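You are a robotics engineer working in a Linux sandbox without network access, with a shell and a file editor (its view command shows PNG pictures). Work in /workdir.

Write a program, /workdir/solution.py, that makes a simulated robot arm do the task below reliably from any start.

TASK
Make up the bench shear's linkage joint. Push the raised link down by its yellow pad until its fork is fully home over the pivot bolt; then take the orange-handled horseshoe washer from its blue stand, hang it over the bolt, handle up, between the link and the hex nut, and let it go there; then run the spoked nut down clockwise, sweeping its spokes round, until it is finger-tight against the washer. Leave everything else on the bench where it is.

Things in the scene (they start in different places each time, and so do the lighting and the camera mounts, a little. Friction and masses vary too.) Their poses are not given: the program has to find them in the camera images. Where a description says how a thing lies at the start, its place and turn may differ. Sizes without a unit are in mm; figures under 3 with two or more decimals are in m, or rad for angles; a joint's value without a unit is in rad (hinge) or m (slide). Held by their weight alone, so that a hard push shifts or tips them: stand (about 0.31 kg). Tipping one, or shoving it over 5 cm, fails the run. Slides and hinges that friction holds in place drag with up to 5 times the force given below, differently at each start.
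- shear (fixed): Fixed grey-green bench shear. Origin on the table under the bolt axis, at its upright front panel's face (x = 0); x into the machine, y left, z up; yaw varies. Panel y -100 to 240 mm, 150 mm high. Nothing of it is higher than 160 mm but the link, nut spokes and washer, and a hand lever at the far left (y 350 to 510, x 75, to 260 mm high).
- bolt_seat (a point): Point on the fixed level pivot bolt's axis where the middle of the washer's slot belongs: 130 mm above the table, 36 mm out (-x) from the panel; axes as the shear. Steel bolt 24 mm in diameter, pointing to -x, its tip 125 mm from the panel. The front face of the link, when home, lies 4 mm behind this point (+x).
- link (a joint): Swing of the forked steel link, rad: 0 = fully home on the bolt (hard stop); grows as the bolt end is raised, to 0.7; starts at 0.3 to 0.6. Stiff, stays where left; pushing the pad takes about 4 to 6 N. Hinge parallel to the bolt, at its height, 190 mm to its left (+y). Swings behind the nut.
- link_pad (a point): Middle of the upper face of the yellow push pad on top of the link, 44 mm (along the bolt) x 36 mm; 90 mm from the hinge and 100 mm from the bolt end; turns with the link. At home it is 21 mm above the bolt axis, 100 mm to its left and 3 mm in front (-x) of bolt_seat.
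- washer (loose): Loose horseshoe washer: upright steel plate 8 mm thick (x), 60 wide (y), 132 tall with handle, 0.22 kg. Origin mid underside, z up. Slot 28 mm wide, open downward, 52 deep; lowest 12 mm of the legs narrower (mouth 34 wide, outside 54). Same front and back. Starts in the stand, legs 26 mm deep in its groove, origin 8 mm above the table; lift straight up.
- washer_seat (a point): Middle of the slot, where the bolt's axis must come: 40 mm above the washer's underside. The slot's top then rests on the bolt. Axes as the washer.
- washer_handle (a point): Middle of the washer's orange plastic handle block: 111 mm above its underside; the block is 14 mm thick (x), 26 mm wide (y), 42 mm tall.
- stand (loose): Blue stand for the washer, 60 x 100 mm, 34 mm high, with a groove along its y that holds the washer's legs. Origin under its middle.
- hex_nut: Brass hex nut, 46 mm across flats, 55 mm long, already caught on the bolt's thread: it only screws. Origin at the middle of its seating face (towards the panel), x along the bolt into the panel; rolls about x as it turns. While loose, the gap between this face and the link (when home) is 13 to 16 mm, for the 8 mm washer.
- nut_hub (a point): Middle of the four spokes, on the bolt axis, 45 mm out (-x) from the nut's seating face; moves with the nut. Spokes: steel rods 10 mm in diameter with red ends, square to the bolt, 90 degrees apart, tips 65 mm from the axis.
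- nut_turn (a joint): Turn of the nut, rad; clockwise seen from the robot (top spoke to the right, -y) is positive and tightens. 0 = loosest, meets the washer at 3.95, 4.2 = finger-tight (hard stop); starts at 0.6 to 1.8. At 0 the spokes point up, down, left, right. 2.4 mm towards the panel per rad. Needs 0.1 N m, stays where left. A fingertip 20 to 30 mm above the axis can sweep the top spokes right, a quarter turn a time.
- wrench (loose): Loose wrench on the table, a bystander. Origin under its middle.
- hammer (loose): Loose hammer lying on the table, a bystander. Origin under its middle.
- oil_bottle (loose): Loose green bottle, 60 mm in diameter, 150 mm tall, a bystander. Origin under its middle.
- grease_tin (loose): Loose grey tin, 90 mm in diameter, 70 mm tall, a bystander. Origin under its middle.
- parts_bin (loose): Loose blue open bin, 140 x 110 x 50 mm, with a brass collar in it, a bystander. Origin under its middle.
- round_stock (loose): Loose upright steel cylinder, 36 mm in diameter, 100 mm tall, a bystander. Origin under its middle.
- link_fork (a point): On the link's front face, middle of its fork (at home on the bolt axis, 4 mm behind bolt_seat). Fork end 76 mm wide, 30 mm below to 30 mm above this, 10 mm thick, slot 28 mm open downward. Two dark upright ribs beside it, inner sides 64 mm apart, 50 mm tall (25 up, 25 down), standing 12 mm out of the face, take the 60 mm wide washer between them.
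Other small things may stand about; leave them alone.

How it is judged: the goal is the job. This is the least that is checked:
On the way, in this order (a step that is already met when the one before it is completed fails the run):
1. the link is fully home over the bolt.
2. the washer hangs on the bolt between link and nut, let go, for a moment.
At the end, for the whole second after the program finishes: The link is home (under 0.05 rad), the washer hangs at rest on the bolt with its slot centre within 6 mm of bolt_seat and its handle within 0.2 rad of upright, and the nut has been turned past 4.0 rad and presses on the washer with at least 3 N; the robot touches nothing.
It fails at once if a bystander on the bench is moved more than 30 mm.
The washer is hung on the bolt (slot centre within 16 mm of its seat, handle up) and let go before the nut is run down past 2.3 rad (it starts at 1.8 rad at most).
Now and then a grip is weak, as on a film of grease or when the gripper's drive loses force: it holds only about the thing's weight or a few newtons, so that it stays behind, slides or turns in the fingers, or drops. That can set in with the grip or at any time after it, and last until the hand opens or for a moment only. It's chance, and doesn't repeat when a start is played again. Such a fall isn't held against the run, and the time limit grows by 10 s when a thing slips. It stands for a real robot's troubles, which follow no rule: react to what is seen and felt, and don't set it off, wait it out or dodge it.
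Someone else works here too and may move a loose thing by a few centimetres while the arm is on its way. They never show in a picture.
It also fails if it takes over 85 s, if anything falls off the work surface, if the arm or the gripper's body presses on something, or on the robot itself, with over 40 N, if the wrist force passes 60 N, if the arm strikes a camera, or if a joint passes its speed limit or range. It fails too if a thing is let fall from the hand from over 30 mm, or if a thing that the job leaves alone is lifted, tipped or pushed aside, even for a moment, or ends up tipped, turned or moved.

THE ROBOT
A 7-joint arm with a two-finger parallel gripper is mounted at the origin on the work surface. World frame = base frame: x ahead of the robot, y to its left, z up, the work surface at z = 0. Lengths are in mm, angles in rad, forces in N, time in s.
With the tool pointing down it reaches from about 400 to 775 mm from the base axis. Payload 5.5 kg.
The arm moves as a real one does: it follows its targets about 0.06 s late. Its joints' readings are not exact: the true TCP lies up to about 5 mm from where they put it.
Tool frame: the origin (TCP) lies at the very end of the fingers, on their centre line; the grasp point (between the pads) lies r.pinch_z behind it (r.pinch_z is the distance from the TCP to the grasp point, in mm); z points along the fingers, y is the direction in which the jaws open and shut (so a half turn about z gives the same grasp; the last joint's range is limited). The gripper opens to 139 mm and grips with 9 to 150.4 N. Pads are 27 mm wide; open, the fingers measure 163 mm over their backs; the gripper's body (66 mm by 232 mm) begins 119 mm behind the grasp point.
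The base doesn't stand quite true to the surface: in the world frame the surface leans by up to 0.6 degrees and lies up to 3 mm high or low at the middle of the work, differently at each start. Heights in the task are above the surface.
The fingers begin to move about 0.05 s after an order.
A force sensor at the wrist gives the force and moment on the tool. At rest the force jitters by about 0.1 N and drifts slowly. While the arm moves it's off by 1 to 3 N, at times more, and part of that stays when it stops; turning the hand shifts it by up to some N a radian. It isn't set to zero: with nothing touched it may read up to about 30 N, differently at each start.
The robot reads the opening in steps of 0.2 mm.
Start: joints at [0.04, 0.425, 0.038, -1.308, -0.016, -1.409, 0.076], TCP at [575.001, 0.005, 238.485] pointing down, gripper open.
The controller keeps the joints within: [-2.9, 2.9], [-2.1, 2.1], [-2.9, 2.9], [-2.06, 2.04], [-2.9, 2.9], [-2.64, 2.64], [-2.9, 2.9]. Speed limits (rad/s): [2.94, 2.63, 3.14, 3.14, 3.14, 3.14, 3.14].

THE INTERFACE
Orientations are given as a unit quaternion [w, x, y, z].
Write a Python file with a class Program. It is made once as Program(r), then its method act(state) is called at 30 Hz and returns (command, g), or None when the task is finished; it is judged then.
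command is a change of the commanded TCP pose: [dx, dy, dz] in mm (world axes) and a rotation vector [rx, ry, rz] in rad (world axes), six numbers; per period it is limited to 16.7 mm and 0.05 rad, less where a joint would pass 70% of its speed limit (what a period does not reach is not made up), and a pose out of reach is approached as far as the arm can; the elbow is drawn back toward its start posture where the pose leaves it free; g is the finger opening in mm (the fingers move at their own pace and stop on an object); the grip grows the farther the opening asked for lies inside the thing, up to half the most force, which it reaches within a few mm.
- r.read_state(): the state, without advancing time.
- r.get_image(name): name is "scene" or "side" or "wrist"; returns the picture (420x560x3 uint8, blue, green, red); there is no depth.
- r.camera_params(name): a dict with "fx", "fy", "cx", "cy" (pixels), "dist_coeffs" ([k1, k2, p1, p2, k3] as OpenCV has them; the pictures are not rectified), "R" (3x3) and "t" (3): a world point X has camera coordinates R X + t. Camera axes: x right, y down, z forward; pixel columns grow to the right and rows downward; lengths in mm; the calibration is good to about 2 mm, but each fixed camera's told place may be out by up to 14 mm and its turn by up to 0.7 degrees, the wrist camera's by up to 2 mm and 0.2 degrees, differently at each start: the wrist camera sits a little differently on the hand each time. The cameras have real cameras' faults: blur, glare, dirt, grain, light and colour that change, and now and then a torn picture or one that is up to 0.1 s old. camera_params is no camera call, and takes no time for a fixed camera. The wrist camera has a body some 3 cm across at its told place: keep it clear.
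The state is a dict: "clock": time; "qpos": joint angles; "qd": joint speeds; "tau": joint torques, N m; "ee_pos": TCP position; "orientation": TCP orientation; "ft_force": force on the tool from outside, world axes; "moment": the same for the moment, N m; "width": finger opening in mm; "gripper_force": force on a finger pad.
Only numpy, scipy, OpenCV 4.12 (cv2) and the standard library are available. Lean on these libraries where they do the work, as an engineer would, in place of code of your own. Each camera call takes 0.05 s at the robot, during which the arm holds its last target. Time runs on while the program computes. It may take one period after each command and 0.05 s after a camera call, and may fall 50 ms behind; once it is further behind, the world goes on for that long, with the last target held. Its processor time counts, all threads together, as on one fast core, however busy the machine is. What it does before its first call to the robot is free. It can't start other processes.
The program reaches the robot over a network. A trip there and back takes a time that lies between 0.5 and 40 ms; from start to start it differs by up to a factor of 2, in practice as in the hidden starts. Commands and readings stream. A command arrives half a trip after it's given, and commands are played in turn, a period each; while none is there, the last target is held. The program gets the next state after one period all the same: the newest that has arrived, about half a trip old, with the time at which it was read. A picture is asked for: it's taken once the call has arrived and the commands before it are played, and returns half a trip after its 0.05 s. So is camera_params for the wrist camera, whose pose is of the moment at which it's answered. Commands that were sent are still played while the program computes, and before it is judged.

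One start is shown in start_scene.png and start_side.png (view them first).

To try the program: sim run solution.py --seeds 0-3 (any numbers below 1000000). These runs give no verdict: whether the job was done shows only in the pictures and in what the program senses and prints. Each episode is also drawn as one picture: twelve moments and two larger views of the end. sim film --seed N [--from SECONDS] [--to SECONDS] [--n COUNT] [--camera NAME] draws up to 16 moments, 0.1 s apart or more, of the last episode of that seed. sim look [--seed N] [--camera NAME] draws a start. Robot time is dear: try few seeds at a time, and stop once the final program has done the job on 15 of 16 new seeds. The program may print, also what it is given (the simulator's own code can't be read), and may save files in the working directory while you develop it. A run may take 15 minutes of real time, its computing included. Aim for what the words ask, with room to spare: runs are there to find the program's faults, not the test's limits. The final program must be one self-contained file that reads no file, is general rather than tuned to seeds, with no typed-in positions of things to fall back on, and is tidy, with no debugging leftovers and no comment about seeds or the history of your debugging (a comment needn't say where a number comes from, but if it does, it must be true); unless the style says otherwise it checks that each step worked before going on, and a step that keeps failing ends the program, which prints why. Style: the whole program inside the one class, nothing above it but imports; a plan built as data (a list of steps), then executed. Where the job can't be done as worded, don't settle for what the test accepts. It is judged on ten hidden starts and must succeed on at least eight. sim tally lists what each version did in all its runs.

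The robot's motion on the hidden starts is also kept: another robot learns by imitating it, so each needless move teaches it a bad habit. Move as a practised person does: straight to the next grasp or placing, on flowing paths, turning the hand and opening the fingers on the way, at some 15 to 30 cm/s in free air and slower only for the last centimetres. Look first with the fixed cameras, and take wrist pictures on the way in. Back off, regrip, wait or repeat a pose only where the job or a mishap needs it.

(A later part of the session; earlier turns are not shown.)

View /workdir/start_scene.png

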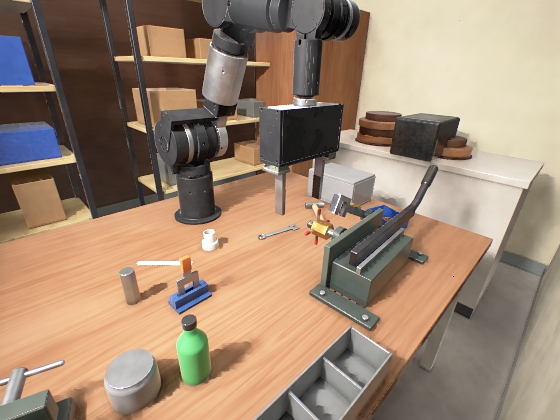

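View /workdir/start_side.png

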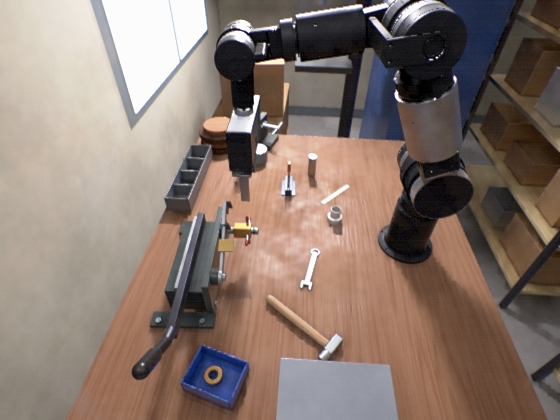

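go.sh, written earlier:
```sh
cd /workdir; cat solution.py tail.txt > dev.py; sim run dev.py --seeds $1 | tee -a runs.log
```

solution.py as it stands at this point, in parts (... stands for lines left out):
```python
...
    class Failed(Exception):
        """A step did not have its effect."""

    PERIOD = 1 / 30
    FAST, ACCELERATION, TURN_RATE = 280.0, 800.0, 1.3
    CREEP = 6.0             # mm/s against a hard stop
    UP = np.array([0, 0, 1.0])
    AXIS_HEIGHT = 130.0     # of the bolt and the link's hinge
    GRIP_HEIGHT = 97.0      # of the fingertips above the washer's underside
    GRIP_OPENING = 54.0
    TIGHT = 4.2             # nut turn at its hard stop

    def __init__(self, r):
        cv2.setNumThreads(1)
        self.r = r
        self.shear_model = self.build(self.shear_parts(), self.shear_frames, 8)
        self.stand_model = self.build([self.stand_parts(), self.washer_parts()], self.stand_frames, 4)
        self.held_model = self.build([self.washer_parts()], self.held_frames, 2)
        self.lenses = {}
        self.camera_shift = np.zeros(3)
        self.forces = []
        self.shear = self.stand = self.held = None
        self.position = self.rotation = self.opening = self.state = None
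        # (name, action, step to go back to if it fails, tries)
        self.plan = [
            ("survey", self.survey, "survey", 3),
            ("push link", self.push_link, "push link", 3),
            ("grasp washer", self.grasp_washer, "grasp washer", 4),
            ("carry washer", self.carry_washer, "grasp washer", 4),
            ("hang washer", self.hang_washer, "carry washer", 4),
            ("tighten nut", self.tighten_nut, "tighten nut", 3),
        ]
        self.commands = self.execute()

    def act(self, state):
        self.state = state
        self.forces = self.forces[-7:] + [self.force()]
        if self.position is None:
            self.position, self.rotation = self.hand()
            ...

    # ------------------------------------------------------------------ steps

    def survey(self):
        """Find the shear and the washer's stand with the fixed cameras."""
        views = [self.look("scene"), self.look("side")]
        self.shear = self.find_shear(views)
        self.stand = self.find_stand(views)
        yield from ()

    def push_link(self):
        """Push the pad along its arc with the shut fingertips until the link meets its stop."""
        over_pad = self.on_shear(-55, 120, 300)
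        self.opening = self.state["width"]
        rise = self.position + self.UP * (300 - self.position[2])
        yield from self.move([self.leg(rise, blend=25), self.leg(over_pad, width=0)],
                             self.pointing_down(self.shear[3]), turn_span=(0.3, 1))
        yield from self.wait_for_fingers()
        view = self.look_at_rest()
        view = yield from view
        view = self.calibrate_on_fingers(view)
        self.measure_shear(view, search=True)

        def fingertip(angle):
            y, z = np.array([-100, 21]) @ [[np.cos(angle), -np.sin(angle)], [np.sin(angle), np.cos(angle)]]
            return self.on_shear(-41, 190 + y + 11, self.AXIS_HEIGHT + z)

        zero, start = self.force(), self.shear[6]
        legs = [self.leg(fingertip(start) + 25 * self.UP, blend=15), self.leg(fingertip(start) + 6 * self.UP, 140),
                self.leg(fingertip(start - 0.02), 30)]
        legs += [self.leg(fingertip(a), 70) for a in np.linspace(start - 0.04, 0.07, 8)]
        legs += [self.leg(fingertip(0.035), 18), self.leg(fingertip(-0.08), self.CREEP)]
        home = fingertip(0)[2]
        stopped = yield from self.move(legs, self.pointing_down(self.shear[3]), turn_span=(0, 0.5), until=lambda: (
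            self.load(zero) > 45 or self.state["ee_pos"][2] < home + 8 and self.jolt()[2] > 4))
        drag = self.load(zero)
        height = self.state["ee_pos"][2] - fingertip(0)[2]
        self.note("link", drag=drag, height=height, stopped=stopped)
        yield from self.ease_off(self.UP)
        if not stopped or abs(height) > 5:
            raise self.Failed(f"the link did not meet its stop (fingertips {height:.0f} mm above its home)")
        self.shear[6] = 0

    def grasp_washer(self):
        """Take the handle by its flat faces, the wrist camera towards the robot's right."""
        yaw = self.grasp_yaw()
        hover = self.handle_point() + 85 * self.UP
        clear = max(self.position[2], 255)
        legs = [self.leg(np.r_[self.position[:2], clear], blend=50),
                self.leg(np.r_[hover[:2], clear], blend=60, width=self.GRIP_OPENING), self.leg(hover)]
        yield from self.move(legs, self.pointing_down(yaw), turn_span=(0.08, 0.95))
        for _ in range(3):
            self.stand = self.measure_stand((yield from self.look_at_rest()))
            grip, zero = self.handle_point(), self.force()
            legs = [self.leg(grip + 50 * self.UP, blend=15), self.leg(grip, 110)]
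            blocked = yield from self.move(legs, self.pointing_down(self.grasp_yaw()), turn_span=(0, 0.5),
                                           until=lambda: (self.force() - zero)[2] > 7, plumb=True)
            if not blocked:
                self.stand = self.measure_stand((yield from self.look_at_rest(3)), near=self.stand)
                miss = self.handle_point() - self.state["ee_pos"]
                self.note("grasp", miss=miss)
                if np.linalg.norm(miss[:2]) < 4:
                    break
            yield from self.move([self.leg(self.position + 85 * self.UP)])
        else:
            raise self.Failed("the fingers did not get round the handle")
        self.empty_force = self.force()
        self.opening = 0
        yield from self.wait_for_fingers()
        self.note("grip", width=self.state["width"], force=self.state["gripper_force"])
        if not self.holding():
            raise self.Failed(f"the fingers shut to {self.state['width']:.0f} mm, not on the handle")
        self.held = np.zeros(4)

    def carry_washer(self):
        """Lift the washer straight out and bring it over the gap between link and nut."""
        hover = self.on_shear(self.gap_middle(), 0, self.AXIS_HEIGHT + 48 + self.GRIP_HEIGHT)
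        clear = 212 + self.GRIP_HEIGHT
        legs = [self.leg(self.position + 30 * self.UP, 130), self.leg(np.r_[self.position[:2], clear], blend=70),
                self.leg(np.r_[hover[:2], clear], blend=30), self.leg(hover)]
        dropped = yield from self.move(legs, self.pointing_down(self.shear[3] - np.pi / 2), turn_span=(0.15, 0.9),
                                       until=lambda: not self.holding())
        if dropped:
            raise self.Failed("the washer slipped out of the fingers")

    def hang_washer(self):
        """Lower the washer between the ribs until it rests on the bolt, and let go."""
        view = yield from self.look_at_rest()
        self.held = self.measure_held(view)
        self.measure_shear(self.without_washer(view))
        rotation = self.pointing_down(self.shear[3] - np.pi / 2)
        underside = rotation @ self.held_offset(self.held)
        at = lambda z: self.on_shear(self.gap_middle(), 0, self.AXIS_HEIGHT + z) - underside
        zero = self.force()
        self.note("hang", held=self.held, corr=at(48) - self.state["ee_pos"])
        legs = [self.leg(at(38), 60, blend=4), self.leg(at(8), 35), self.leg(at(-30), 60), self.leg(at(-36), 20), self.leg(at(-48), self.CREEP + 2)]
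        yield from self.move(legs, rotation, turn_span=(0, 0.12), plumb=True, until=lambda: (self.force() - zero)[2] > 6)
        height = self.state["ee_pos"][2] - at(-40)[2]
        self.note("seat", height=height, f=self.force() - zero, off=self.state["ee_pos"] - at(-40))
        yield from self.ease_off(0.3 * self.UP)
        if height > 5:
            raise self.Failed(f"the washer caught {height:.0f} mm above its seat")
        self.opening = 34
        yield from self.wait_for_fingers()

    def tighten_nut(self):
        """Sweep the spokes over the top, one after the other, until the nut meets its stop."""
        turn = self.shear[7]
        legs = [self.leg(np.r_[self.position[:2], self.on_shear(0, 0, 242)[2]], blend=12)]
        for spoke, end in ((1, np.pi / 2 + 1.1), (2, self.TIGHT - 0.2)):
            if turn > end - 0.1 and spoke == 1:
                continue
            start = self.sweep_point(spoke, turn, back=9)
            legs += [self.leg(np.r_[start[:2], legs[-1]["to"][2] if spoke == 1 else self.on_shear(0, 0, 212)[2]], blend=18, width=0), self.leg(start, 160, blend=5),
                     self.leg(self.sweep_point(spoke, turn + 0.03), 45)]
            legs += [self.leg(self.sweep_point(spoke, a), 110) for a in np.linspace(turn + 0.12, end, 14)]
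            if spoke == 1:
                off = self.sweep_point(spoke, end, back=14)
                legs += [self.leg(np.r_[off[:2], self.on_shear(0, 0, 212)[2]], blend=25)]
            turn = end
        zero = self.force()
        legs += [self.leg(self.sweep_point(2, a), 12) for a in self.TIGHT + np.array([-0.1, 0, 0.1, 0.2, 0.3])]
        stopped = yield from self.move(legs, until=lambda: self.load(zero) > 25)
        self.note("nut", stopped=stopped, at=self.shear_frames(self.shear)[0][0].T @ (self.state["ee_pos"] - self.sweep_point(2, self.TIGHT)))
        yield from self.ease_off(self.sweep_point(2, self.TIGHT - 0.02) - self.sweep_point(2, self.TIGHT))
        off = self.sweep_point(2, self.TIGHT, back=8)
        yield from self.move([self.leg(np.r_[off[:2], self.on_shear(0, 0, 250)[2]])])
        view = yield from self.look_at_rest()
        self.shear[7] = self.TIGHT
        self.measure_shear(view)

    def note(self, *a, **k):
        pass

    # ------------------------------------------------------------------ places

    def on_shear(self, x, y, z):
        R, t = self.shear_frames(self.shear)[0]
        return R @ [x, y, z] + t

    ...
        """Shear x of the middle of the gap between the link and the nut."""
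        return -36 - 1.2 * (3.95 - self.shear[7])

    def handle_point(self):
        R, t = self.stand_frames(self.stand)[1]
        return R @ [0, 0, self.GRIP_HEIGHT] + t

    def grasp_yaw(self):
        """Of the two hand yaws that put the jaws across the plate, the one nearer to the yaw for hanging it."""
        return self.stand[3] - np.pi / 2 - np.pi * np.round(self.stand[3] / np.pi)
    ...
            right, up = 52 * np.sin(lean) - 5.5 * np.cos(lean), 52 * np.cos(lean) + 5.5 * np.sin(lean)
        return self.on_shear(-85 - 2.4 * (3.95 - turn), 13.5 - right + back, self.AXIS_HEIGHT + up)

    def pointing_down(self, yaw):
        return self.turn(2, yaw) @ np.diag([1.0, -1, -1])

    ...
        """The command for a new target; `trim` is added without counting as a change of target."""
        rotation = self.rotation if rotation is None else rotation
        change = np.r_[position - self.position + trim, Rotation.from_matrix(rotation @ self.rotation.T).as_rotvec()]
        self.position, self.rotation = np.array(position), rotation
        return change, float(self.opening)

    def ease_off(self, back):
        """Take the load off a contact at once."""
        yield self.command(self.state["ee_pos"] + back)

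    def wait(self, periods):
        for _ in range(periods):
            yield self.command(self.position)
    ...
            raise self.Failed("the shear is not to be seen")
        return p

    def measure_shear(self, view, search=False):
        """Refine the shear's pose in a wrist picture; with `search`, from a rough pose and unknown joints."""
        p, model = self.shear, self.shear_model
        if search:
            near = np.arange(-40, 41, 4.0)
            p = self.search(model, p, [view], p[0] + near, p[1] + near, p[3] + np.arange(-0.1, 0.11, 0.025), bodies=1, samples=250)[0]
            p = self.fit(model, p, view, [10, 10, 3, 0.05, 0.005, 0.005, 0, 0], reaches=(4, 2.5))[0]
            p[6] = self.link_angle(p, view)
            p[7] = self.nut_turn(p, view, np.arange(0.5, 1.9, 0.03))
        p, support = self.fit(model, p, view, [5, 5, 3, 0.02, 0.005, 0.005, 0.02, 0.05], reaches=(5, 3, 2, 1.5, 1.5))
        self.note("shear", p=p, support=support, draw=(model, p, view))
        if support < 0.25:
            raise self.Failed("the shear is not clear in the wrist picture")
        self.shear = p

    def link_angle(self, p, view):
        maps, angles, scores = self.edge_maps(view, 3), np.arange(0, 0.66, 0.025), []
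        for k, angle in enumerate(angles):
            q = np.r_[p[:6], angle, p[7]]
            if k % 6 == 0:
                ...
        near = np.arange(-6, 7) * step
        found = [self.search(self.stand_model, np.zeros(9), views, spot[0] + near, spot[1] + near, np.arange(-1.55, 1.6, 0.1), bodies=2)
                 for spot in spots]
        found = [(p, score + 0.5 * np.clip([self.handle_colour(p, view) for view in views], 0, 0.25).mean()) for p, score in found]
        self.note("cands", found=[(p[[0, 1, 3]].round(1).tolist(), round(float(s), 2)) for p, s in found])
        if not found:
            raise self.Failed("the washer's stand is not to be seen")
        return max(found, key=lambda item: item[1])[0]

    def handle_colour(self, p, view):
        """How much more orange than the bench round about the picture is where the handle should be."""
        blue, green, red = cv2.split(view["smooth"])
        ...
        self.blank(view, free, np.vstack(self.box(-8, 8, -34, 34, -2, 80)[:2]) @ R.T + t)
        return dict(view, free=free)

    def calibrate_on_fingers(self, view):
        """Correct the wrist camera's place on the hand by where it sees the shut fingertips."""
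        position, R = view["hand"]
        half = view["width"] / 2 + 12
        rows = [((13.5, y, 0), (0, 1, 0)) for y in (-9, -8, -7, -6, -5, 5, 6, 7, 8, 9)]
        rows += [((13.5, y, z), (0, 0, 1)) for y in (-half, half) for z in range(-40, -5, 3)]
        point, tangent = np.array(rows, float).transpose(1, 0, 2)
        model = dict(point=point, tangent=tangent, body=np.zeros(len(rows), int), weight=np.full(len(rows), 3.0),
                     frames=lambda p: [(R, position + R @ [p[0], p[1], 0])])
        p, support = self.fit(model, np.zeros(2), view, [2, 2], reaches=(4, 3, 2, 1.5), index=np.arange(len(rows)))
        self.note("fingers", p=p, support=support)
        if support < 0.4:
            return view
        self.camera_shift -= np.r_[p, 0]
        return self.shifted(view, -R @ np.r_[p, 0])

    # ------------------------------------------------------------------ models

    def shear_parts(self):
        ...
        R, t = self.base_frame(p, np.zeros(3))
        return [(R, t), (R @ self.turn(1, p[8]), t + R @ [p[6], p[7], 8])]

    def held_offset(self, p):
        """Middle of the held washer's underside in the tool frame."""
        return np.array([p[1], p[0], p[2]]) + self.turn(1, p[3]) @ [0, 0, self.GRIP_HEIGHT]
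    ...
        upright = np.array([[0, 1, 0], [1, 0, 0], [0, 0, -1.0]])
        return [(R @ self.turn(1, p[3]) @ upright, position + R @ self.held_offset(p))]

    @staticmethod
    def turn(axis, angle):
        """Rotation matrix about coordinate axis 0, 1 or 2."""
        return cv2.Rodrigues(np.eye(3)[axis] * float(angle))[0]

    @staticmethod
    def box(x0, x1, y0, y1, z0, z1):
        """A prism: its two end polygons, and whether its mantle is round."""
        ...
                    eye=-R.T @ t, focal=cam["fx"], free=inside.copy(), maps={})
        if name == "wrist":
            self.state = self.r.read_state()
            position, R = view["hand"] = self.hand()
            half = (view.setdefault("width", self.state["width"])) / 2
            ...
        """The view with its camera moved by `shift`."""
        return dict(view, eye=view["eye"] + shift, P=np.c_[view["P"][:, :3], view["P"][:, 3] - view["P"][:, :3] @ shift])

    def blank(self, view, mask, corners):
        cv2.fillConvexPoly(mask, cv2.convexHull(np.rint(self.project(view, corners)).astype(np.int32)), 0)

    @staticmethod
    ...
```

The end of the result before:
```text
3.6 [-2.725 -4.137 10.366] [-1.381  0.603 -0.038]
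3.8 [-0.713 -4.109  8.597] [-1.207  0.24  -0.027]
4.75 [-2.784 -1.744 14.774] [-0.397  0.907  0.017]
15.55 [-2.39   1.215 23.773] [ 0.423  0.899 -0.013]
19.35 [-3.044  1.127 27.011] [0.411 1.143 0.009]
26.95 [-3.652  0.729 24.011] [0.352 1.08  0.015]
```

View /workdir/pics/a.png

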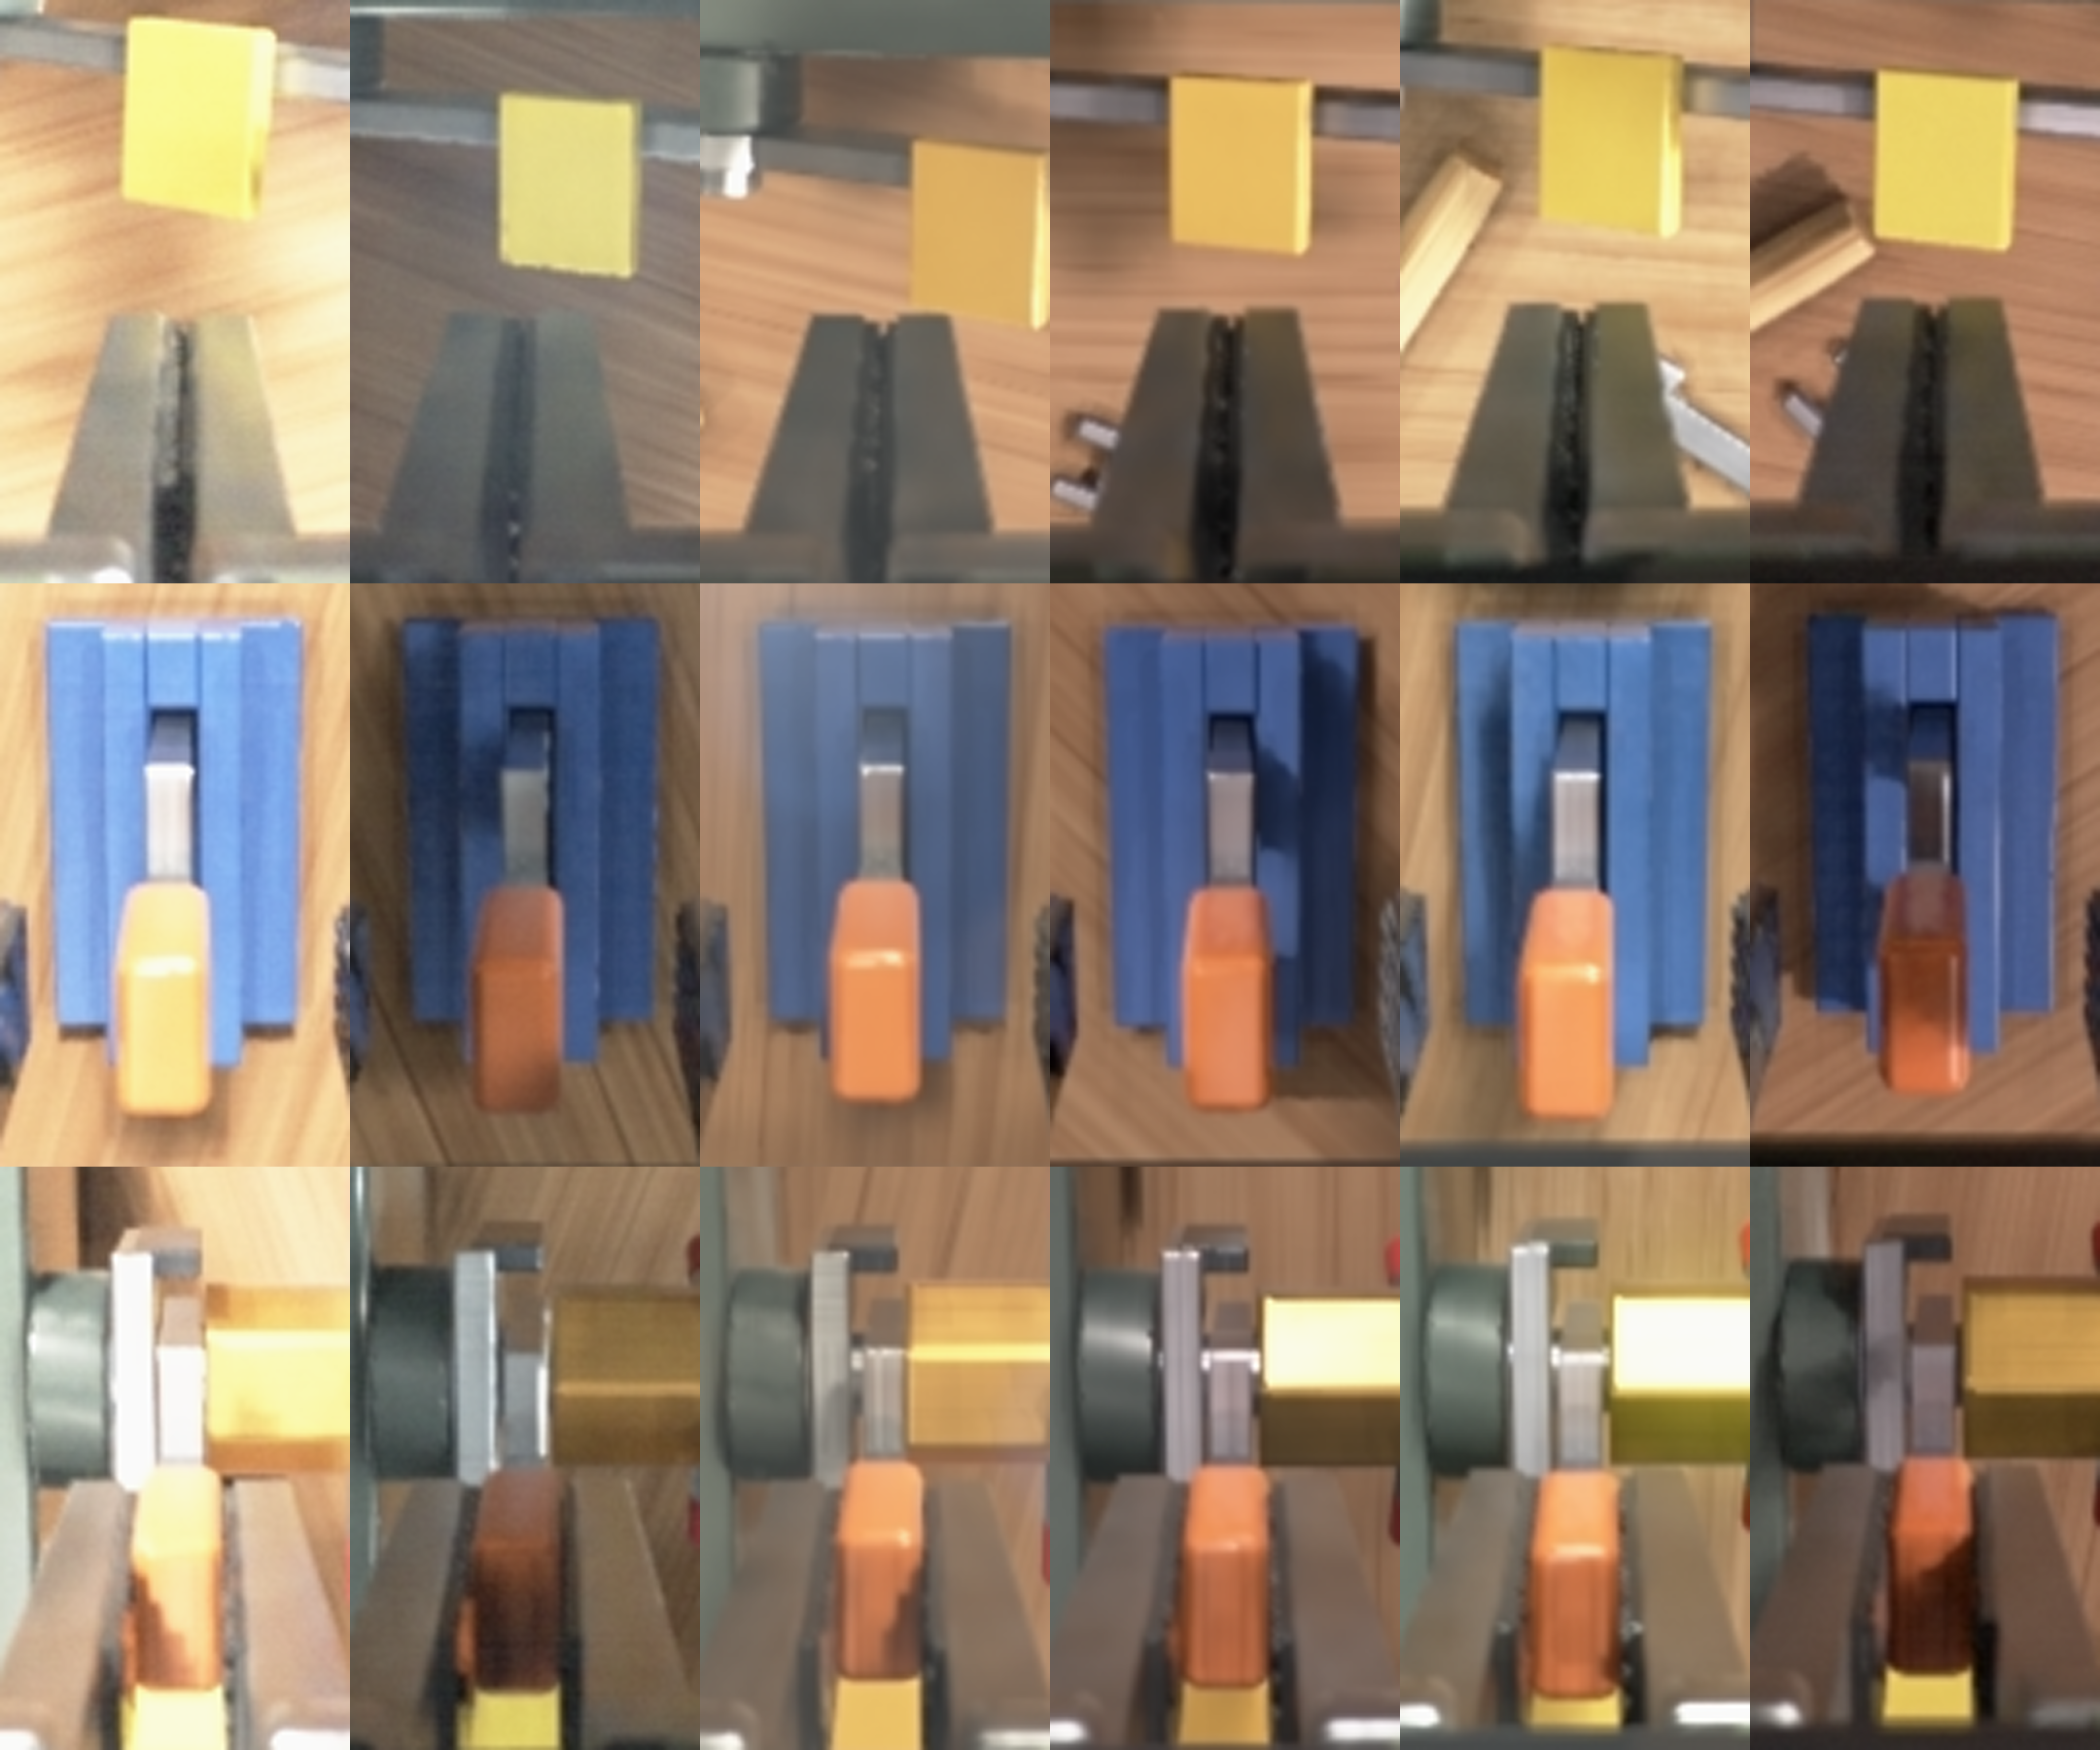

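```bash
cd /workdir; python3 - <<'E'
s=open('solution.py').read()
def rep(a,b):
    global s
    assert s.count(a)==1,a
    s=s.replace(a,b)
def between(a,b,new):
    global s
    i=s.index(a);j=s.index(b,i);s=s[:i]+new+s[j:]
between("    PERIOD = 1","    def act(self",'''    PERIOD = 1 / 30
    FAST, CREEP = 280.0, 6.0            # mm/s in free air, and onto a hard stop
    ACCELERATION, TURN_RATE = 800.0, 1.3
    UP = np.array([0, 0, 1.0])
    AXIS_HEIGHT = 130.0                 # of the bolt and the link's hinge
    GRIP_HEIGHT = 97.0                  # of the fingertips above the washer's underside
    SENSOR_HEIGHT = 290.0               # of the force sensor above the fingertips
    TIGHT = 4.2                         # nut turn at its hard stop

    def __init__(self, r):
        cv2.setNumThreads(1)
        self.r = r
        self.shear_model = self.build(self.shear_parts(), self.shear_frames, 8)
        self.stand_model = self.build([self.stand_parts(), self.washer_parts()], self.stand_frames, 4)
        self.held_model = self.build([self.washer_parts()], self.held_frames, 2)
        self.hung_model = self.build([self.washer_parts()[-1:]], self.hung_frames, 2)
        self.lenses, self.camera_shift = {}, np.zeros(3)
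        self.shear = self.stand = self.held = self.felt_height = None
        self.state, self.forces = None, []
        self.position = self.rotation = self.opening = None     # as commanded
        self.last_step = np.zeros(3)
        self.plan = [
            # name, action, step to go back to when it fails, tries
            ("survey", self.survey, "survey", 4),
            ("push link", self.push_link, "push link", 3),
            ("grasp washer", self.grasp_washer, "grasp washer", 5),
            ("carry washer", self.carry_washer, "grasp washer", 4),
            ("hang washer", self.hang_washer, "hang washer", 5),
            ("let go", self.let_go, "grasp washer", 2),
            ("tighten nut", self.tighten_nut, "tighten nut", 3),
        ]
        self.commands = self.execute()

''')
between("    def survey(self","    def note(self",'''    def survey(self):
        """Find the shear and the washer's stand with the fixed cameras."""
        views = [self.look("scene"), self.look("side")]
        self.shear = self.find_shear(views)
        self.stand = self.find_stand(views)
        yield from ()

    def push_link(self):
        """Push the pad along its arc with the shut fingertips until the link meets its stop."""
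        def fingertip(angle):
            return self.on_shear(-41, 201 - 100 * np.cos(angle) + 21 * np.sin(angle),
                                 self.AXIS_HEIGHT + 100 * np.sin(angle) + 21 * np.cos(angle))

        above_fork = self.on_shear(-55, 120, 300)
        yield from self.move([self.leg(self.at_height(self.position, above_fork), blend=30), self.leg(above_fork, width=0)],
                             self.pointing_down(self.shear[3]), turn_span=(0.3, 1))
        yield from self.wait_for_fingers()
        yield from self.inspect(lambda view: self.measure_shear(self.calibrate_on_fingers(view), search=True))

        zero, start, home = self.force(), max(self.shear[6], 0.1), fingertip(0)[2]
        legs = [self.leg(fingertip(start) + 25 * self.UP, blend=15), self.leg(fingertip(start) + 6 * self.UP, 140),
                self.leg(fingertip(start - 0.02), 30)]
        legs += [self.leg(fingertip(angle), 70) for angle in np.linspace(start - 0.025, 0.075, 8)]
        legs += [self.leg(fingertip(0.04), 18), self.leg(fingertip(-0.08), self.CREEP)]
        stopped = yield from self.move(legs, self.pointing_down(self.shear[3]), turn_span=(0, 0.5), until=lambda: (
            self.load(zero) > 48 or self.state["ee_pos"][2] < home + 8 and self.jolt()[2] > 4))
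        height = self.state["ee_pos"][2] - home
        self.note("link", drag=self.load(zero), height=height, stopped=stopped)
        yield from self.ease_off(self.UP)
        if not stopped or abs(height) > 6:
            raise self.Failed(f"the link did not meet its stop (fingertips {height:.0f} mm above its home)")
        self.felt_height = self.shear[2] = self.shear[2] + height
        self.shear[6] = 0

    def grasp_washer(self):
        """Take the handle by its flat faces, the wrist camera towards the robot's right."""
        hover = self.grip_point() + 72 * self.UP
        far = np.linalg.norm((hover - self.position)[:2]) > 50
        clear = np.array([0, 0, max(self.position[2], 235)]) if far else hover
        self.opening = self.opening if far else 54
        legs = [self.leg(self.at_height(self.position, clear), blend=50),
                self.leg(self.at_height(hover, clear), blend=50, width=54), self.leg(hover)]
        yield from self.move(legs, self.pointing_down(self.grasp_yaw()), turn_span=(0.08, 0.95))
        yield from self.inspect(lambda view: self.measure_stand(view, search=True))

        grip, zero = self.grip_point(), self.force()
        blocked = yield from self.move([self.leg(grip + 48 * self.UP, blend=12), self.leg(grip, 110)],
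                                       self.pointing_down(self.grasp_yaw()), turn_span=(0, 0.5), plumb=True,
                                       until=lambda: (self.force() - zero)[2] > 7)
        if blocked:
            yield from self.ease_off(3 * self.UP)
            raise self.Failed("a finger came down on something")
        yield from self.inspect(self.measure_stand, settle=3)
        miss = self.grip_point() - self.state["ee_pos"]
        self.note("grasp", miss=miss)
        if np.linalg.norm(miss[:2]) > 4:
            raise self.Failed("the handle is not between the fingers")
        self.opening = 0
        yield from self.wait_for_fingers()
        self.note("grip", width=self.state["width"], force=self.state["gripper_force"])
        if not self.holding():
            raise self.Failed(f"the fingers shut to {self.state['width']:.0f} mm, not on the handle")
        self.held, self.nudges = np.array([0, miss @ self.rotation[:, 0], 0, 0]), []

    def carry_washer(self):
        """Lift the washer straight out of its stand and bring it over the gap between link and nut."""
        hover = self.on_shear(self.gap_middle(), 0, self.AXIS_HEIGHT + 80 + self.GRIP_HEIGHT)
        legs = [self.leg(self.position + 28 * self.UP, 130), self.leg(self.at_height(self.position, hover), blend=80),
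                self.leg(hover)]
        lost = yield from self.move(legs, self.hanging_rotation(), turn_span=(0.17, 0.95), until=lambda: not self.holding())
        if lost:
            yield from self.brake()
            if np.linalg.norm(self.position - hover) > 15:
                raise self.Failed("the washer slipped out of the fingers")

    def hang_washer(self):
        """Lower the washer between the ribs until it rests on the bolt."""
        if not self.holding():
            return
        yield from self.inspect(self.measure_fork_and_washer)
        rotation, (x, y) = self.hanging_rotation(), sum(self.nudges, np.zeros(2))
        underside = rotation @ self.held_offset(self.held)

        def washer_at(height):
            """TCP for the washer's slot this far above its seat."""
            return self.on_shear(self.gap_middle() + x, y, self.AXIS_HEIGHT - 40 + height) - underside

        now, zero, zero_moment = self.position[2] - washer_at(0)[2], self.force(), np.array(self.state["moment"])
        self.note("hang", held=self.held, corr=washer_at(now) - self.state["ee_pos"])
        legs = [self.leg(washer_at(min(now, 95)), 150, blend=8)]
        legs += [self.leg(washer_at(height), speed) for height, speed in ((79, 120), (48, 35), (12, 70), (-9, 16)) if height < now]
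        yield from self.move(legs, rotation, turn_span=(0, 0.15), plumb=True,
                             until=lambda: (self.force() - zero)[2] > 6 or not self.holding())
        height = self.state["ee_pos"][2] - washer_at(0)[2]
        push, moment = self.force() - zero, 1000 * (self.state["moment"] - zero_moment)
        self.note("seat", height=height, f=push, off=self.state["ee_pos"] - washer_at(0))
        caught = height > 14 and self.holding()
        yield from self.ease_off((2 if caught else 0.3) * self.UP)
        if caught:
            self.nudges.append(self.way_past_snag(push, moment))
            yield from self.move([self.leg(self.at_height(self.position, washer_at(82)), 100)])
            raise self.Failed(f"the washer caught {height:.0f} mm above its seat")

    def let_go(self):
        self.opening = 34
        yield from self.wait_for_fingers()
        yield from self.inspect(self.check_washer_hangs, settle=0)

    def tighten_nut(self):
        """Sweep the spokes over the top, one after the other, until the nut meets its stop."""
        over_handle, over_spokes = self.on_shear(0, 0, 240), self.on_shear(0, 0, 212)
        turn, clear = min(self.shear[7], self.TIGHT - 0.2), over_handle
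        legs = [self.leg(self.at_height(self.position, over_handle), blend=15)]
        for spoke in range(int((turn + 1.1) / (np.pi / 2)), 3):
            last = spoke == 2
            end = self.TIGHT - 0.08 if last else spoke * np.pi / 2 + 1.1
            behind = self.sweep_point(spoke, turn, back=9)
            legs += [self.leg(self.at_height(behind, clear), blend=22, width=0), self.leg(behind, 150, blend=6),
                     self.leg(self.sweep_point(spoke, turn + 0.03), 45)]
            legs += [self.leg(self.sweep_point(spoke, angle), 110) for angle in np.linspace(turn, end, 16)[1:] if angle > turn + 0.03]
            if not last:
                legs += [self.leg(self.at_height(self.sweep_point(spoke, end, back=14), over_spokes), blend=25)]
            turn, clear = end - 0.05, over_spokes
        legs += [self.leg(self.sweep_point(2, self.TIGHT + beyond), 14) for beyond in (0, 0.1, 0.2, 0.3)]
        zero = self.force()
        stopped = yield from self.move(legs, until=lambda: self.load(zero) > 28)
        self.note("nut", stopped=stopped, at=self.shear_frames(self.shear)[0][0].T @ (self.state["ee_pos"] - self.sweep_point(2, self.TIGHT)))
        yield from self.ease_off(-self.last_step / (np.linalg.norm(self.last_step) + 1e-9))
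        back = self.position + 10 * self.shear_frames(self.shear)[0][0][:, 1]
        yield from self.move([self.leg(self.at_height(back, over_handle))])
        yield from self.inspect(self.check_joint)
        if not stopped or self.shear[7] < self.TIGHT - 0.1:
            raise self.Failed(f"the nut stands at {self.shear[7]:.2f} rad, not at its stop")

''')
between("    def handle_point(self","    def grasp_yaw",'''    @staticmethod
    def at_height(point, level):
        """The point moved up or down to the height of `level`."""
        return np.r_[point[:2], level[2]]

    def grip_point(self):
        R, t = self.stand_frames(self.stand)[1]
        return R @ [0, 0, self.GRIP_HEIGHT] + t

    def way_past_snag(self, push, moment):
        """Shift (shear x, y) for the next try: away from the leg that was stopped, or else across the gap."""
        axes = self.shear_frames(self.shear)[0][0]
        push, moment = push @ axes, moment @ axes
        lever = (moment[0] - (self.SENSOR_HEIGHT + self.GRIP_HEIGHT) * push[1]) / max(push[2], 3)
        self.note("snag", lever=lever)
        across = (0, -1.5, 3, -1.5)[len(self.nudges) % 4]
        return np.array([across, -3 * np.sign(lever) * (abs(lever) > 12)])

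''')
rep("    def pointing_down(self","""    def hanging_rotation(self):
        \"\"\"The hand's rotation that holds the washer upright and square to the bolt.\"\"\"
        return self.pointing_down(self.shear[3] - np.pi / 2) @ self.turn(1, -self.held[3])

    def pointing_down(self""")
rep("        self.position, self.rotation = np.array(position), rotation\n","        self.last_step, self.position, self.rotation = position - self.position, np.array(position), rotation\n")
rep("    def wait(self, periods):","""    def brake(self):
        while np.linalg.norm(self.last_step) > 0.5:
            yield self.command(self.position + 0.65 * self.last_step)

    def wait(self, periods):""")
between("    def measure_shear(self","    def link_angle",'''    def measure_shear(self, view, search=False):
        """Refine the shear's pose in a wrist picture; with `search`, from a rough pose and unknown joints."""
        p, model = self.shear, self.shear_model
        if search:
            near, yaws = np.arange(-44, 45, 4.0), p[3] + np.arange(-0.125, 0.13, 0.025)
            p = self.search(model, p, [view], p[0] + near, p[1] + near, yaws, bodies=1, samples=250)[0]
            p = self.fit(model, p, view, [10, 10, 3, 0.05, 0.005, 0.005, 0, 0], reaches=(4, 2.5))[0]
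            p[6] = self.link_angle(p, view)
            p[7] = self.nut_turn(p, view, np.arange(0.5, 1.9, 0.03))
        p, support = self.fit(model, p, view, [5, 5, 3, 0.02, 0.005, 0.005, 0.02, 0.05], reaches=(5, 3, 2, 1.5, 1.5))
        self.note("shear", p=p, support=support, draw=(model, p, view))
        if support < 0.3:
            raise self.Failed("the shear is not clear in the wrist picture")
        if self.felt_height is not None:
            p[2] = self.felt_height
        self.shear = p

''')
between("        found = [(p, score + 0.5",'        self.note("cands"','''        found = [(p, score + np.clip([self.orangeness(p[:3] + 122 * self.UP, view) for view in views], 0, 0.25).mean() / 2)
                 for p, score in found]
''')
between("    def handle_colour","    def calibrate_on_fingers",'''    def orangeness(self, point, view):
        """How much more orange than the bench round about the picture is at this point."""
        blue, green, red = cv2.split(view["smooth"])
        orange = cv2.blur((2 * red - green - blue) / red, (3, 3))
        near, around = (cv2.getRectSubPix(orange, (size, size), tuple(self.project(view, point))) for size in (11, 101))
        return float(near.max() - np.percentile(around, 70))

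    def measure_stand(self, view, search=False):
        p = self.find_stand([view], 4.0) if search else self.stand
        p, support = self.fit(self.stand_model, p, view, [5, 5, 3, 0.1, 0, 0, 0.5, 1, 0.02])
        colour = self.orangeness(self.stand_frames(p)[1][1] + 130 * self.UP, view)
        self.note("stand", p=p, support=support, colour=colour, draw=(self.stand_model, p, view))
        if support < 0.3:
            raise self.Failed("the stand is not clear in the wrist picture")
        self.stand = p
        if colour < 0.06:
            raise self.Failed("the washer is not upright in its stand")

    def measure_fork_and_washer(self, view):
        """See how far the washer has slid or swung in the fingers, and where the fork is beside it."""
        tries = [self.fit(self.held_model, self.held + [0, 0, slid, swung], view, [0.2, 1, 3, 0.01], reaches=(2.5, 1.5, 1.5))
                 for slid, swung in ((0, 0), (7, 0), (14, 0), (21, 0), (28, 0), (-8, 0), (-16, 0))]
        best = max(tries, key=lambda item: item[1])
        self.held, support = best if best[1] > tries[0][1] + 0.06 else tries[0]
        self.note("held", p=self.held, support=support, all=np.array([t[1] for t in tries]), draw=(self.held_model, self.held, view))
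        R, t = self.held_frames(self.held)[0]
        self.blank(view, np.vstack(self.box(-8, 8, -34, 34, -2, 135)[:2]) @ R.T + t)
        self.measure_shear(view)

    def check_washer_hangs(self, view):
        p, support = self.fit(self.hung_model, np.zeros(3), view, [1.5, 0.06, 0.04])
        colour = self.orangeness(self.hung_frames(p)[0][1] + 130 * self.UP, view)
        self.note("hung", p=p, support=support, colour=colour, draw=(self.hung_model, p, view))
        if support < 0.2 or colour < 0.06 or abs(p[1]) > 0.17:
            raise self.Failed("the washer does not hang upright on the bolt")

    def check_joint(self, view):
        """Measure the nut's turn, telling the quarter turns apart by its flats and its advance; check link and washer."""
        quarter = self.nut_turn(self.shear, view, np.arange(self.TIGHT - 1.45, self.TIGHT + 0.12, 0.03))
        fits = []
        for turn in (quarter, quarter - np.pi / 2, quarter - np.pi):
            p = np.r_[self.shear[:7], turn]
            fits.append(self.fit(self.shear_model, p, view, [0.7, 1, 2, 0, 0, 0, 0, 0.05], (3, 2, 1.5),
                                 self.visible(self.shear_model, p, view, bodies=[2])))
        self.note("turns", t=np.array([(f[0][7], f[1]) for f in fits]).ravel())
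        self.shear[7] = max(fits, key=lambda item: item[1])[0][7]
        self.measure_shear(view)
        self.check_washer_hangs(view)
        if self.shear[6] > 0.04:
            raise self.Failed("the link is not home")

''')
between("    def calibrate_on_fingers","    # ------------------------------------------------------------------ models",'''    def calibrate_on_fingers(self, view):
        """Correct the wrist camera's place on the hand by where it sees the shut fingertips."""
        position, R = self.hand()
        rows = [((13.5, y, 0), (0, 1, 0)) for y in (5, 6, 7, 8, 9)] + [((13.5, 12, z), (0, 0, 1)) for z in range(-40, -5, 3)]
        point, tangent = np.array(rows, float).transpose(1, 0, 2)
        model = dict(point=np.vstack([point, point * [1, -1, 1]]), tangent=np.vstack([tangent, tangent]),
                     body=np.repeat([0, 1], len(rows)), weight=np.full(2 * len(rows), 3.0),
                     frames=lambda p: [(R, position + R @ [p[0], p[1] + side * p[2], 0]) for side in (1, -1)])
        p, support = self.fit(model, np.zeros(3), view, [2, 2, 0.5], (4, 3, 2, 1.5), np.arange(2 * len(rows)))
        self.note("fingers", p=p, support=support)
        shift = -np.r_[p[:2], 0] * (support > 0.1)
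        self.camera_shift += shift
        return self.shifted(view, R @ shift)

''')
rep("    def held_offset(self","""    def hung_frames(self, p):
        \"\"\"p: the washer's shift along the bolt from its seat, and its roll and pitch about the seat.\"\"\"
        R = self.shear_frames(self.shear)[0][0] @ self.turn(0, p[1]) @ self.turn(1, p[2])
        return [(R, self.on_shear(-37 + p[0], 0, self.AXIS_HEIGHT) - 40 * R[:, 2])]

    def held_offset(self""")
between('            position, R = view["hand"]',"    @staticmethod\n    def shifted",'''            (position, R), half = self.hand(), self.state["width"] / 2
            view = self.shifted(view, R @ self.camera_shift)
            finger, carriage = self.box(-16, 16, half, half + 15, -130, 2), self.box(-20, 22, half, half + 70, -135, -112)
            for a, b, _ in (finger, carriage, self.box(-20, 34, 0, 116, -140, -128)):
                for side in (1, -1):
                    self.blank(view, (np.vstack([a, b]) * [1, side, 1]) @ R.T + position)
            view["free"][296:] = 0
        return view

    def inspect(self, measure, settle=5):
        """Let the hand settle and measure in a wrist picture; a bad picture is taken again."""
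        for tries_left in (2, 1, 0):
            yield from self.wait(settle)
            try:
                return measure(self.look("wrist"))
            except self.Failed:
                if not tries_left:
                    raise
                settle = 3

''')
rep("""    def blank(self, view, mask, corners):
        cv2.fillConvexPoly(mask,""","""    def blank(self, view, corners):
        \"\"\"Mask out what a convex body hides.\"\"\"
        cv2.fillConvexPoly(view["free"],""")
rep("self.shear = self.stand = self.held = self.felt_height = None","self.shear = self.stand = self.held = self.felt_height = None\n        self.nudges = []")
open('solution.py','w').write(s)
E
bash go.sh 5,8-12 | grep -v cands
```

```text
seed 5: ran (24.63 s, 0.42 s of it while the program computed)
  peaks (forces smoothed over 0.04 s; joint_speed as a share of its limit): {'wrist_N': 30.71, 'joint_speed': 0.3}
  printed:
    0.00 shear p=[644.   126.     0.     0.18   0.     0.     0.45   1.2 ] score=0.188
    2.38 fingers p=[1.458 1.44  0.273] support=0.808
    2.38 shear p=[637.732 130.67   -0.209   0.14    0.001   0.001   0.309   1.076] support=0.668
    5.03 link drag=15.949 height=0.979 stopped=True
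    8.49 stand p=[ 536.446 -351.636   -0.65     0.974    0.       0.      -0.045   -0.072    0.   ] support=0.747 colour=0.288
    9.62 stand p=[ 536.754 -351.229   -1.118    0.972    0.       0.      -0.033   -0.042    0.002] support=0.66 colour=0.331
    9.62 grasp miss=[ 0.16   0.958 -0.248]
    9.96 grip width=13.746 force=75.147
    13.26 held p=[ 0.002 -0.276  0.235 -0.001] support=0.599 all=[0.599 0.411 0.274 0.222 0.203 0.48  0.435]
    13.26 shear p=[638.706 131.452  -1.127   0.142  -0.001   0.     -0.001   1.062] support=0.702
    13.26 hang held=[ 0.002 -0.276  0.235 -0.001] corr=[ 0.129  1.632 -0.997]
    16.29 seat height=-3.717 f=[-3.534  0.387 26.808] off=[ 0.072  0.067 -3.717]
    16.69 hung p=[-0.496 -0.03  -0.023] support=0.61 colour=0.307
    22.23 nut stopped=True at=[ 0.31  -4.905 -5.895]
    23.32 turns t=[4.146 0.59  2.561 0.223 0.992 0.197]
    23.32 shear p=[638.414 130.731  -0.932   0.143  -0.001   0.      0.006   4.154] support=0.533
    23.32 hung p=[0.274 0.052 0.007] support=0.391 colour=0.388
    Done: link home, washer hung, nut tight.
    KEY 126218
seed 8: ran (24.39 s, 0.21 s of it while the program computed)
  peaks (forces smoothed over 0.04 s; joint_speed as a share of its limit): {'wrist_N': 30.18, 'joint_speed': 0.31}
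  printed:
    0.00 shear p=[644.    42.     0.     0.3    0.     0.     0.45   1.2 ] score=0.125
    1.89 fingers p=[-0.767  0.242  0.194] support=0.862
    1.89 shear p=[642.947  52.713  -1.165   0.259  -0.004   0.004   0.426   1.582] support=0.714
    4.62 link drag=13.195 height=0.972 stopped=True
    7.27 stand p=[ 434.09  -173.318   -0.639    0.845    0.       0.       0.07     0.097    0.005] support=0.749 colour=0.215
    8.41 stand p=[ 434.78  -173.216   -1.336    0.846    0.       0.       0.075    0.201    0.004] support=0.736 colour=0.22
    8.41 grasp miss=[ 0.477 -0.128 -0.835]
    8.74 grip width=13.746 force=75.195
    carry washer: the washer slipped out of the fingers
    10.05 stand p=[ 434.439 -173.401   -0.843    0.844    0.       0.      -0.015    0.081   -0.001] support=0.756 colour=0.213
    11.15 stand p=[ 434.564 -172.899   -1.583    0.844    0.       0.      -0.027    0.228   -0.   ] support=0.767 colour=0.218
    11.15 grasp miss=[ 0.382  0.267 -0.571]
    11.48 grip width=13.746 force=75.192
    14.05 held p=[ 0.025  0.365 -7.007 -0.   ] support=0.705 all=[0.589 0.563 0.439 0.403 0.326 0.705 0.469]
    14.05 shear p=[643.056  54.165  -1.339   0.26   -0.003   0.005  -0.001   1.6  ] support=0.644
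    14.05 hang held=[ 0.025  0.365 -7.007 -0.   ] corr=[-0.832  1.618 -1.811]
    16.55 seat height=5.796 f=[-2.492  0.298 20.722] off=[0.062 0.152 5.796]
    16.95 hung p=[-0.519 -0.045 -0.021] support=0.445 colour=0.277
    21.98 nut stopped=True at=[ 0.162 -5.049 -4.897]
    23.08 turns t=[4.162 0.626 2.556 0.251 0.993 0.118]
    23.08 shear p=[642.824  53.695  -1.546   0.26   -0.002   0.002   0.008   4.167] support=0.556
    23.08 hung p=[0.666 0.046 0.019] support=0.631 colour=0.345
    Done: link home, washer hung, nut tight.
    KEY 127742
seed 9: ran (24.29 s, 0.39 s of it while the program computed)
  peaks (forces smoothed over 0.04 s; joint_speed as a share of its limit): {'wrist_N': 32.03, 'joint_speed': 0.22}
  printed:
    0.00 shear p=[658.    42.     0.     0.12   0.     0.     0.45   1.2 ] score=0.165
    1.99 fingers p=[-0.126  1.564  0.266] support=0.84
    1.99 shear p=[660.913  10.432  -1.736   0.093  -0.009  -0.      0.505   1.736] support=0.533
    4.85 link drag=14.506 height=0.943 stopped=True
    7.63 stand p=[ 517.118 -270.68    -0.207   -0.429    0.       0.      -0.006    0.102    0.002] support=0.737 colour=0.247
    8.83 stand p=[ 518.433 -268.513   -0.397   -0.427    0.       0.       0.01     0.25     0.002] support=0.734 colour=0.247
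    8.83 grasp miss=[ 1.466  2.658 -0.21 ]
    9.17 grip width=13.746 force=75.196
    11.82 held p=[-0.02  -2.887  0.246 -0.   ] support=0.527 all=[0.527 0.384 0.349 0.268 0.281 0.407 0.379]
    11.82 shear p=[661.319  10.898  -1.672   0.094  -0.008   0.001  -0.002   1.739] support=0.695
    11.82 hang held=[-0.02  -2.887  0.246 -0.   ] corr=[ 0.984 -2.252 -0.083]
    13.15 seat height=53.242 f=[-2.617  4.433 27.478] off=[ 0.166  0.662 53.242]
    13.18 snag lever=-27.077
    hang washer: the washer caught 53 mm above its seat
    14.00 held p=[-0.009 -2.8    0.353  0.   ] support=0.465 all=[0.465 0.433 0.448 0.302 0.304 0.334 0.321]
    14.00 shear p=[661.049  11.439  -1.715   0.094  -0.009   0.002  -0.005   1.741] support=0.651
    14.00 hang held=[-0.009 -2.8    0.353  0.   ] corr=[-1.111  3.3   -1.038]
    16.43 seat height=0.883 f=[-1.452  1.035 15.845] off=[0.012 0.003 0.883]
    16.84 hung p=[-0.251 -0.029 -0.013] support=0.517 colour=0.232
    21.81 nut stopped=True at=[ 0.181 -4.541 -5.301]
    22.93 turns t=[4.142 0.662 2.563 0.25  1.001 0.315]
    22.93 shear p=[660.073  11.105  -1.523   0.095  -0.01    0.002   0.001   4.148] support=0.551
    22.93 hung p=[0.263 0.062 0.018] support=0.423 colour=0.335
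    Done: link home, washer hung, nut tight.
    KEY 123976
seed 10: ran (22.85 s, 0.41 s of it while the program computed)
  peaks (forces smoothed over 0.04 s; joint_speed as a share of its limit): {'wrist_N': 31.98, 'joint_speed': 0.26}
  printed:
    0.00 shear p=[672.    14.     0.    -0.12   0.     0.     0.45   1.2 ] score=0.197
    2.06 fingers p=[-0.835 -0.496  0.196] support=0.794
    2.06 shear p=[665.768   0.93   -1.472  -0.157  -0.003   0.005   0.453   0.75 ] support=0.716
    4.55 link drag=14.384 height=2.656 stopped=True
    7.20 stand p=[ 449.822 -191.07    -0.055    0.257    0.       0.       0.029    0.082    0.003] support=0.785 colour=0.209
    8.34 stand p=[ 450.167 -190.422   -1.025    0.26     0.       0.       0.015    0.277    0.003] support=0.767 colour=0.233
    8.34 grasp miss=[-0.032  1.043 -0.886]
    8.68 grip width=13.746 force=75.158
    11.22 held p=[-0.027 -0.976  0.023  0.   ] support=0.672 all=[0.672 0.427 0.409 0.337 0.294 0.646 0.468]
    11.22 shear p=[667.085   1.033  -1.125  -0.156  -0.002   0.005   0.      0.754] support=0.651
    11.22 hang held=[-0.027 -0.976  0.023  0.   ] corr=[ 0.367 -0.62  -1.524]
    14.18 seat height=-1.839 f=[-2.453  1.009 20.449] off=[ 0.072 -0.33  -1.839]
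    14.59 hung p=[-0.732  0.045 -0.027] support=0.604 colour=0.215
    20.43 nut stopped=True at=[ 0.307 -4.683 -5.589]
    21.53 turns t=[4.143 0.483 2.562 0.246 0.987 0.132]
    21.53 shear p=[666.898   0.724  -1.242  -0.155  -0.001   0.005   0.005   4.166] support=0.515
    21.53 hung p=[0.353 0.058 0.014] support=0.606 colour=0.347
    Done: link home, washer hung, nut tight.
    KEY 124149
seed 11: ran (22.8 s, 0.19 s of it while the program computed)
  peaks (forces smoothed over 0.04 s; joint_speed as a share of its limit): {'wrist_N': 30.45, 'joint_speed': 0.52}
  printed:
    0.00 shear p=[504.   -28.     0.    -0.6    0.     0.     0.45   1.2 ] score=0.212
    1.79 fingers p=[-1.437  1.594  0.247] support=0.714
    1.79 shear p=[504.466 -25.814  -3.07   -0.601   0.002   0.003   0.372   1.668] support=0.648
    4.45 link drag=13.675 height=0.903 stopped=True
    7.66 stand p=[ 467.708 -415.297   -1.097   -0.341    0.       0.      -0.012   -0.19    -0.001] support=0.7 colour=0.179
    8.80 stand p=[ 469.122 -413.802   -2.109   -0.34     0.       0.      -0.028    0.004   -0.002] support=0.703 colour=0.173
    8.80 grasp miss=[ 1.06   2.019 -1.166]
    9.13 grip width=13.746 force=75.192
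    12.18 held p=[ 0.012 -2.07   0.376  0.   ] support=0.645 all=[0.645 0.599 0.481 0.252 0.235 0.464 0.426]
    12.18 shear p=[505.804 -24.456  -3.29   -0.593   0.002   0.001  -0.001   1.693] support=0.607
    12.18 hang held=[ 0.012 -2.07   0.376  0.   ] corr=[-0.102  1.38  -0.422]
    15.01 seat height=-0.698 f=[-0.539  0.266  6.013] off=[-0.015 -0.032 -0.698]
    15.42 hung p=[-0.348  0.03  -0.013] support=0.378 colour=0.2
    20.38 nut stopped=True at=[ 0.295 -3.977 -4.871]
    21.49 turns t=[4.151 0.709 2.559 0.391 1.003 0.291]
    21.49 shear p=[505.8   -24.751  -3.27   -0.594   0.002  -0.001   0.002   4.156] support=0.592
    21.49 hung p=[0.273 0.037 0.011] support=0.489 colour=0.307
    Done: link home, washer hung, nut tight.
    KEY 124428
seed 12: ran (24.73 s, 0.26 s of it while the program computed)
  peaks (forces smoothed over 0.04 s; joint_speed as a share of its limit): {'wrist_N': 31.61, 'joint_speed': 0.26}
  printed:
    0.00 shear p=[644.   196.     0.     0.3    0.     0.     0.45   1.2 ] score=0.178
    2.48 fingers p=[-0.005  0.642  0.306] support=0.692
    2.48 shear p=[639.319 193.114   1.389   0.267   0.     -0.002   0.432   0.855] support=0.674
    5.32 link drag=12.076 height=0.054 stopped=True
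    8.83 stand p=[ 485.757 -295.597   -0.46     0.764    0.       0.      -0.073    0.068   -0.002] support=0.691 colour=0.288
    9.97 stand p=[ 486.464 -295.253   -0.724    0.763    0.       0.      -0.142    0.072   -0.003] support=0.647 colour=0.361
    9.97 grasp miss=[ 0.636  0.495 -0.228]
    10.31 grip width=13.746 force=75.198
    13.66 held p=[ 0.013  0.136 -8.062  0.   ] support=0.503 all=[0.346 0.249 0.201 0.217 0.217 0.503 0.437]
    13.66 shear p=[640.214 193.059   2.948   0.262  -0.003  -0.004  -0.      0.845] support=0.607
    13.66 hang held=[ 0.013  0.136 -8.062  0.   ] corr=[ 0.692  1.249 -1.048]
    16.23 seat height=4.896 f=[-1.488  0.233 15.992] off=[-0.066 -0.017  4.896]
    16.64 hung p=[-0.592  0.035 -0.026] support=0.703 colour=0.348
    22.31 nut stopped=True at=[ 0.453 -4.315 -3.896]
    23.42 turns t=[4.128 0.54  2.557 0.304 0.987 0.313]
    23.42 shear p=[640.4   192.6     2.275   0.261  -0.005  -0.006   0.001   4.129] support=0.509
    23.42 hung p=[0.249 0.042 0.006] support=0.346 colour=0.389
    Done: link home, washer hung, nut tight.
    KEY 125525
seed 5 drawn, picture: /workdir/pics/film_24_5.png
seed 8 drawn, picture: /workdir/pics/film_24_8.png
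seed 9 drawn, picture: /workdir/pics/film_24_9.png
seed 10 drawn, picture: /workdir/pics/film_24_10.png
seed 11 drawn, picture: /workdir/pics/film_24_11.png
seed 12 drawn, picture: /workdir/pics/film_24_12.png
6 run
```

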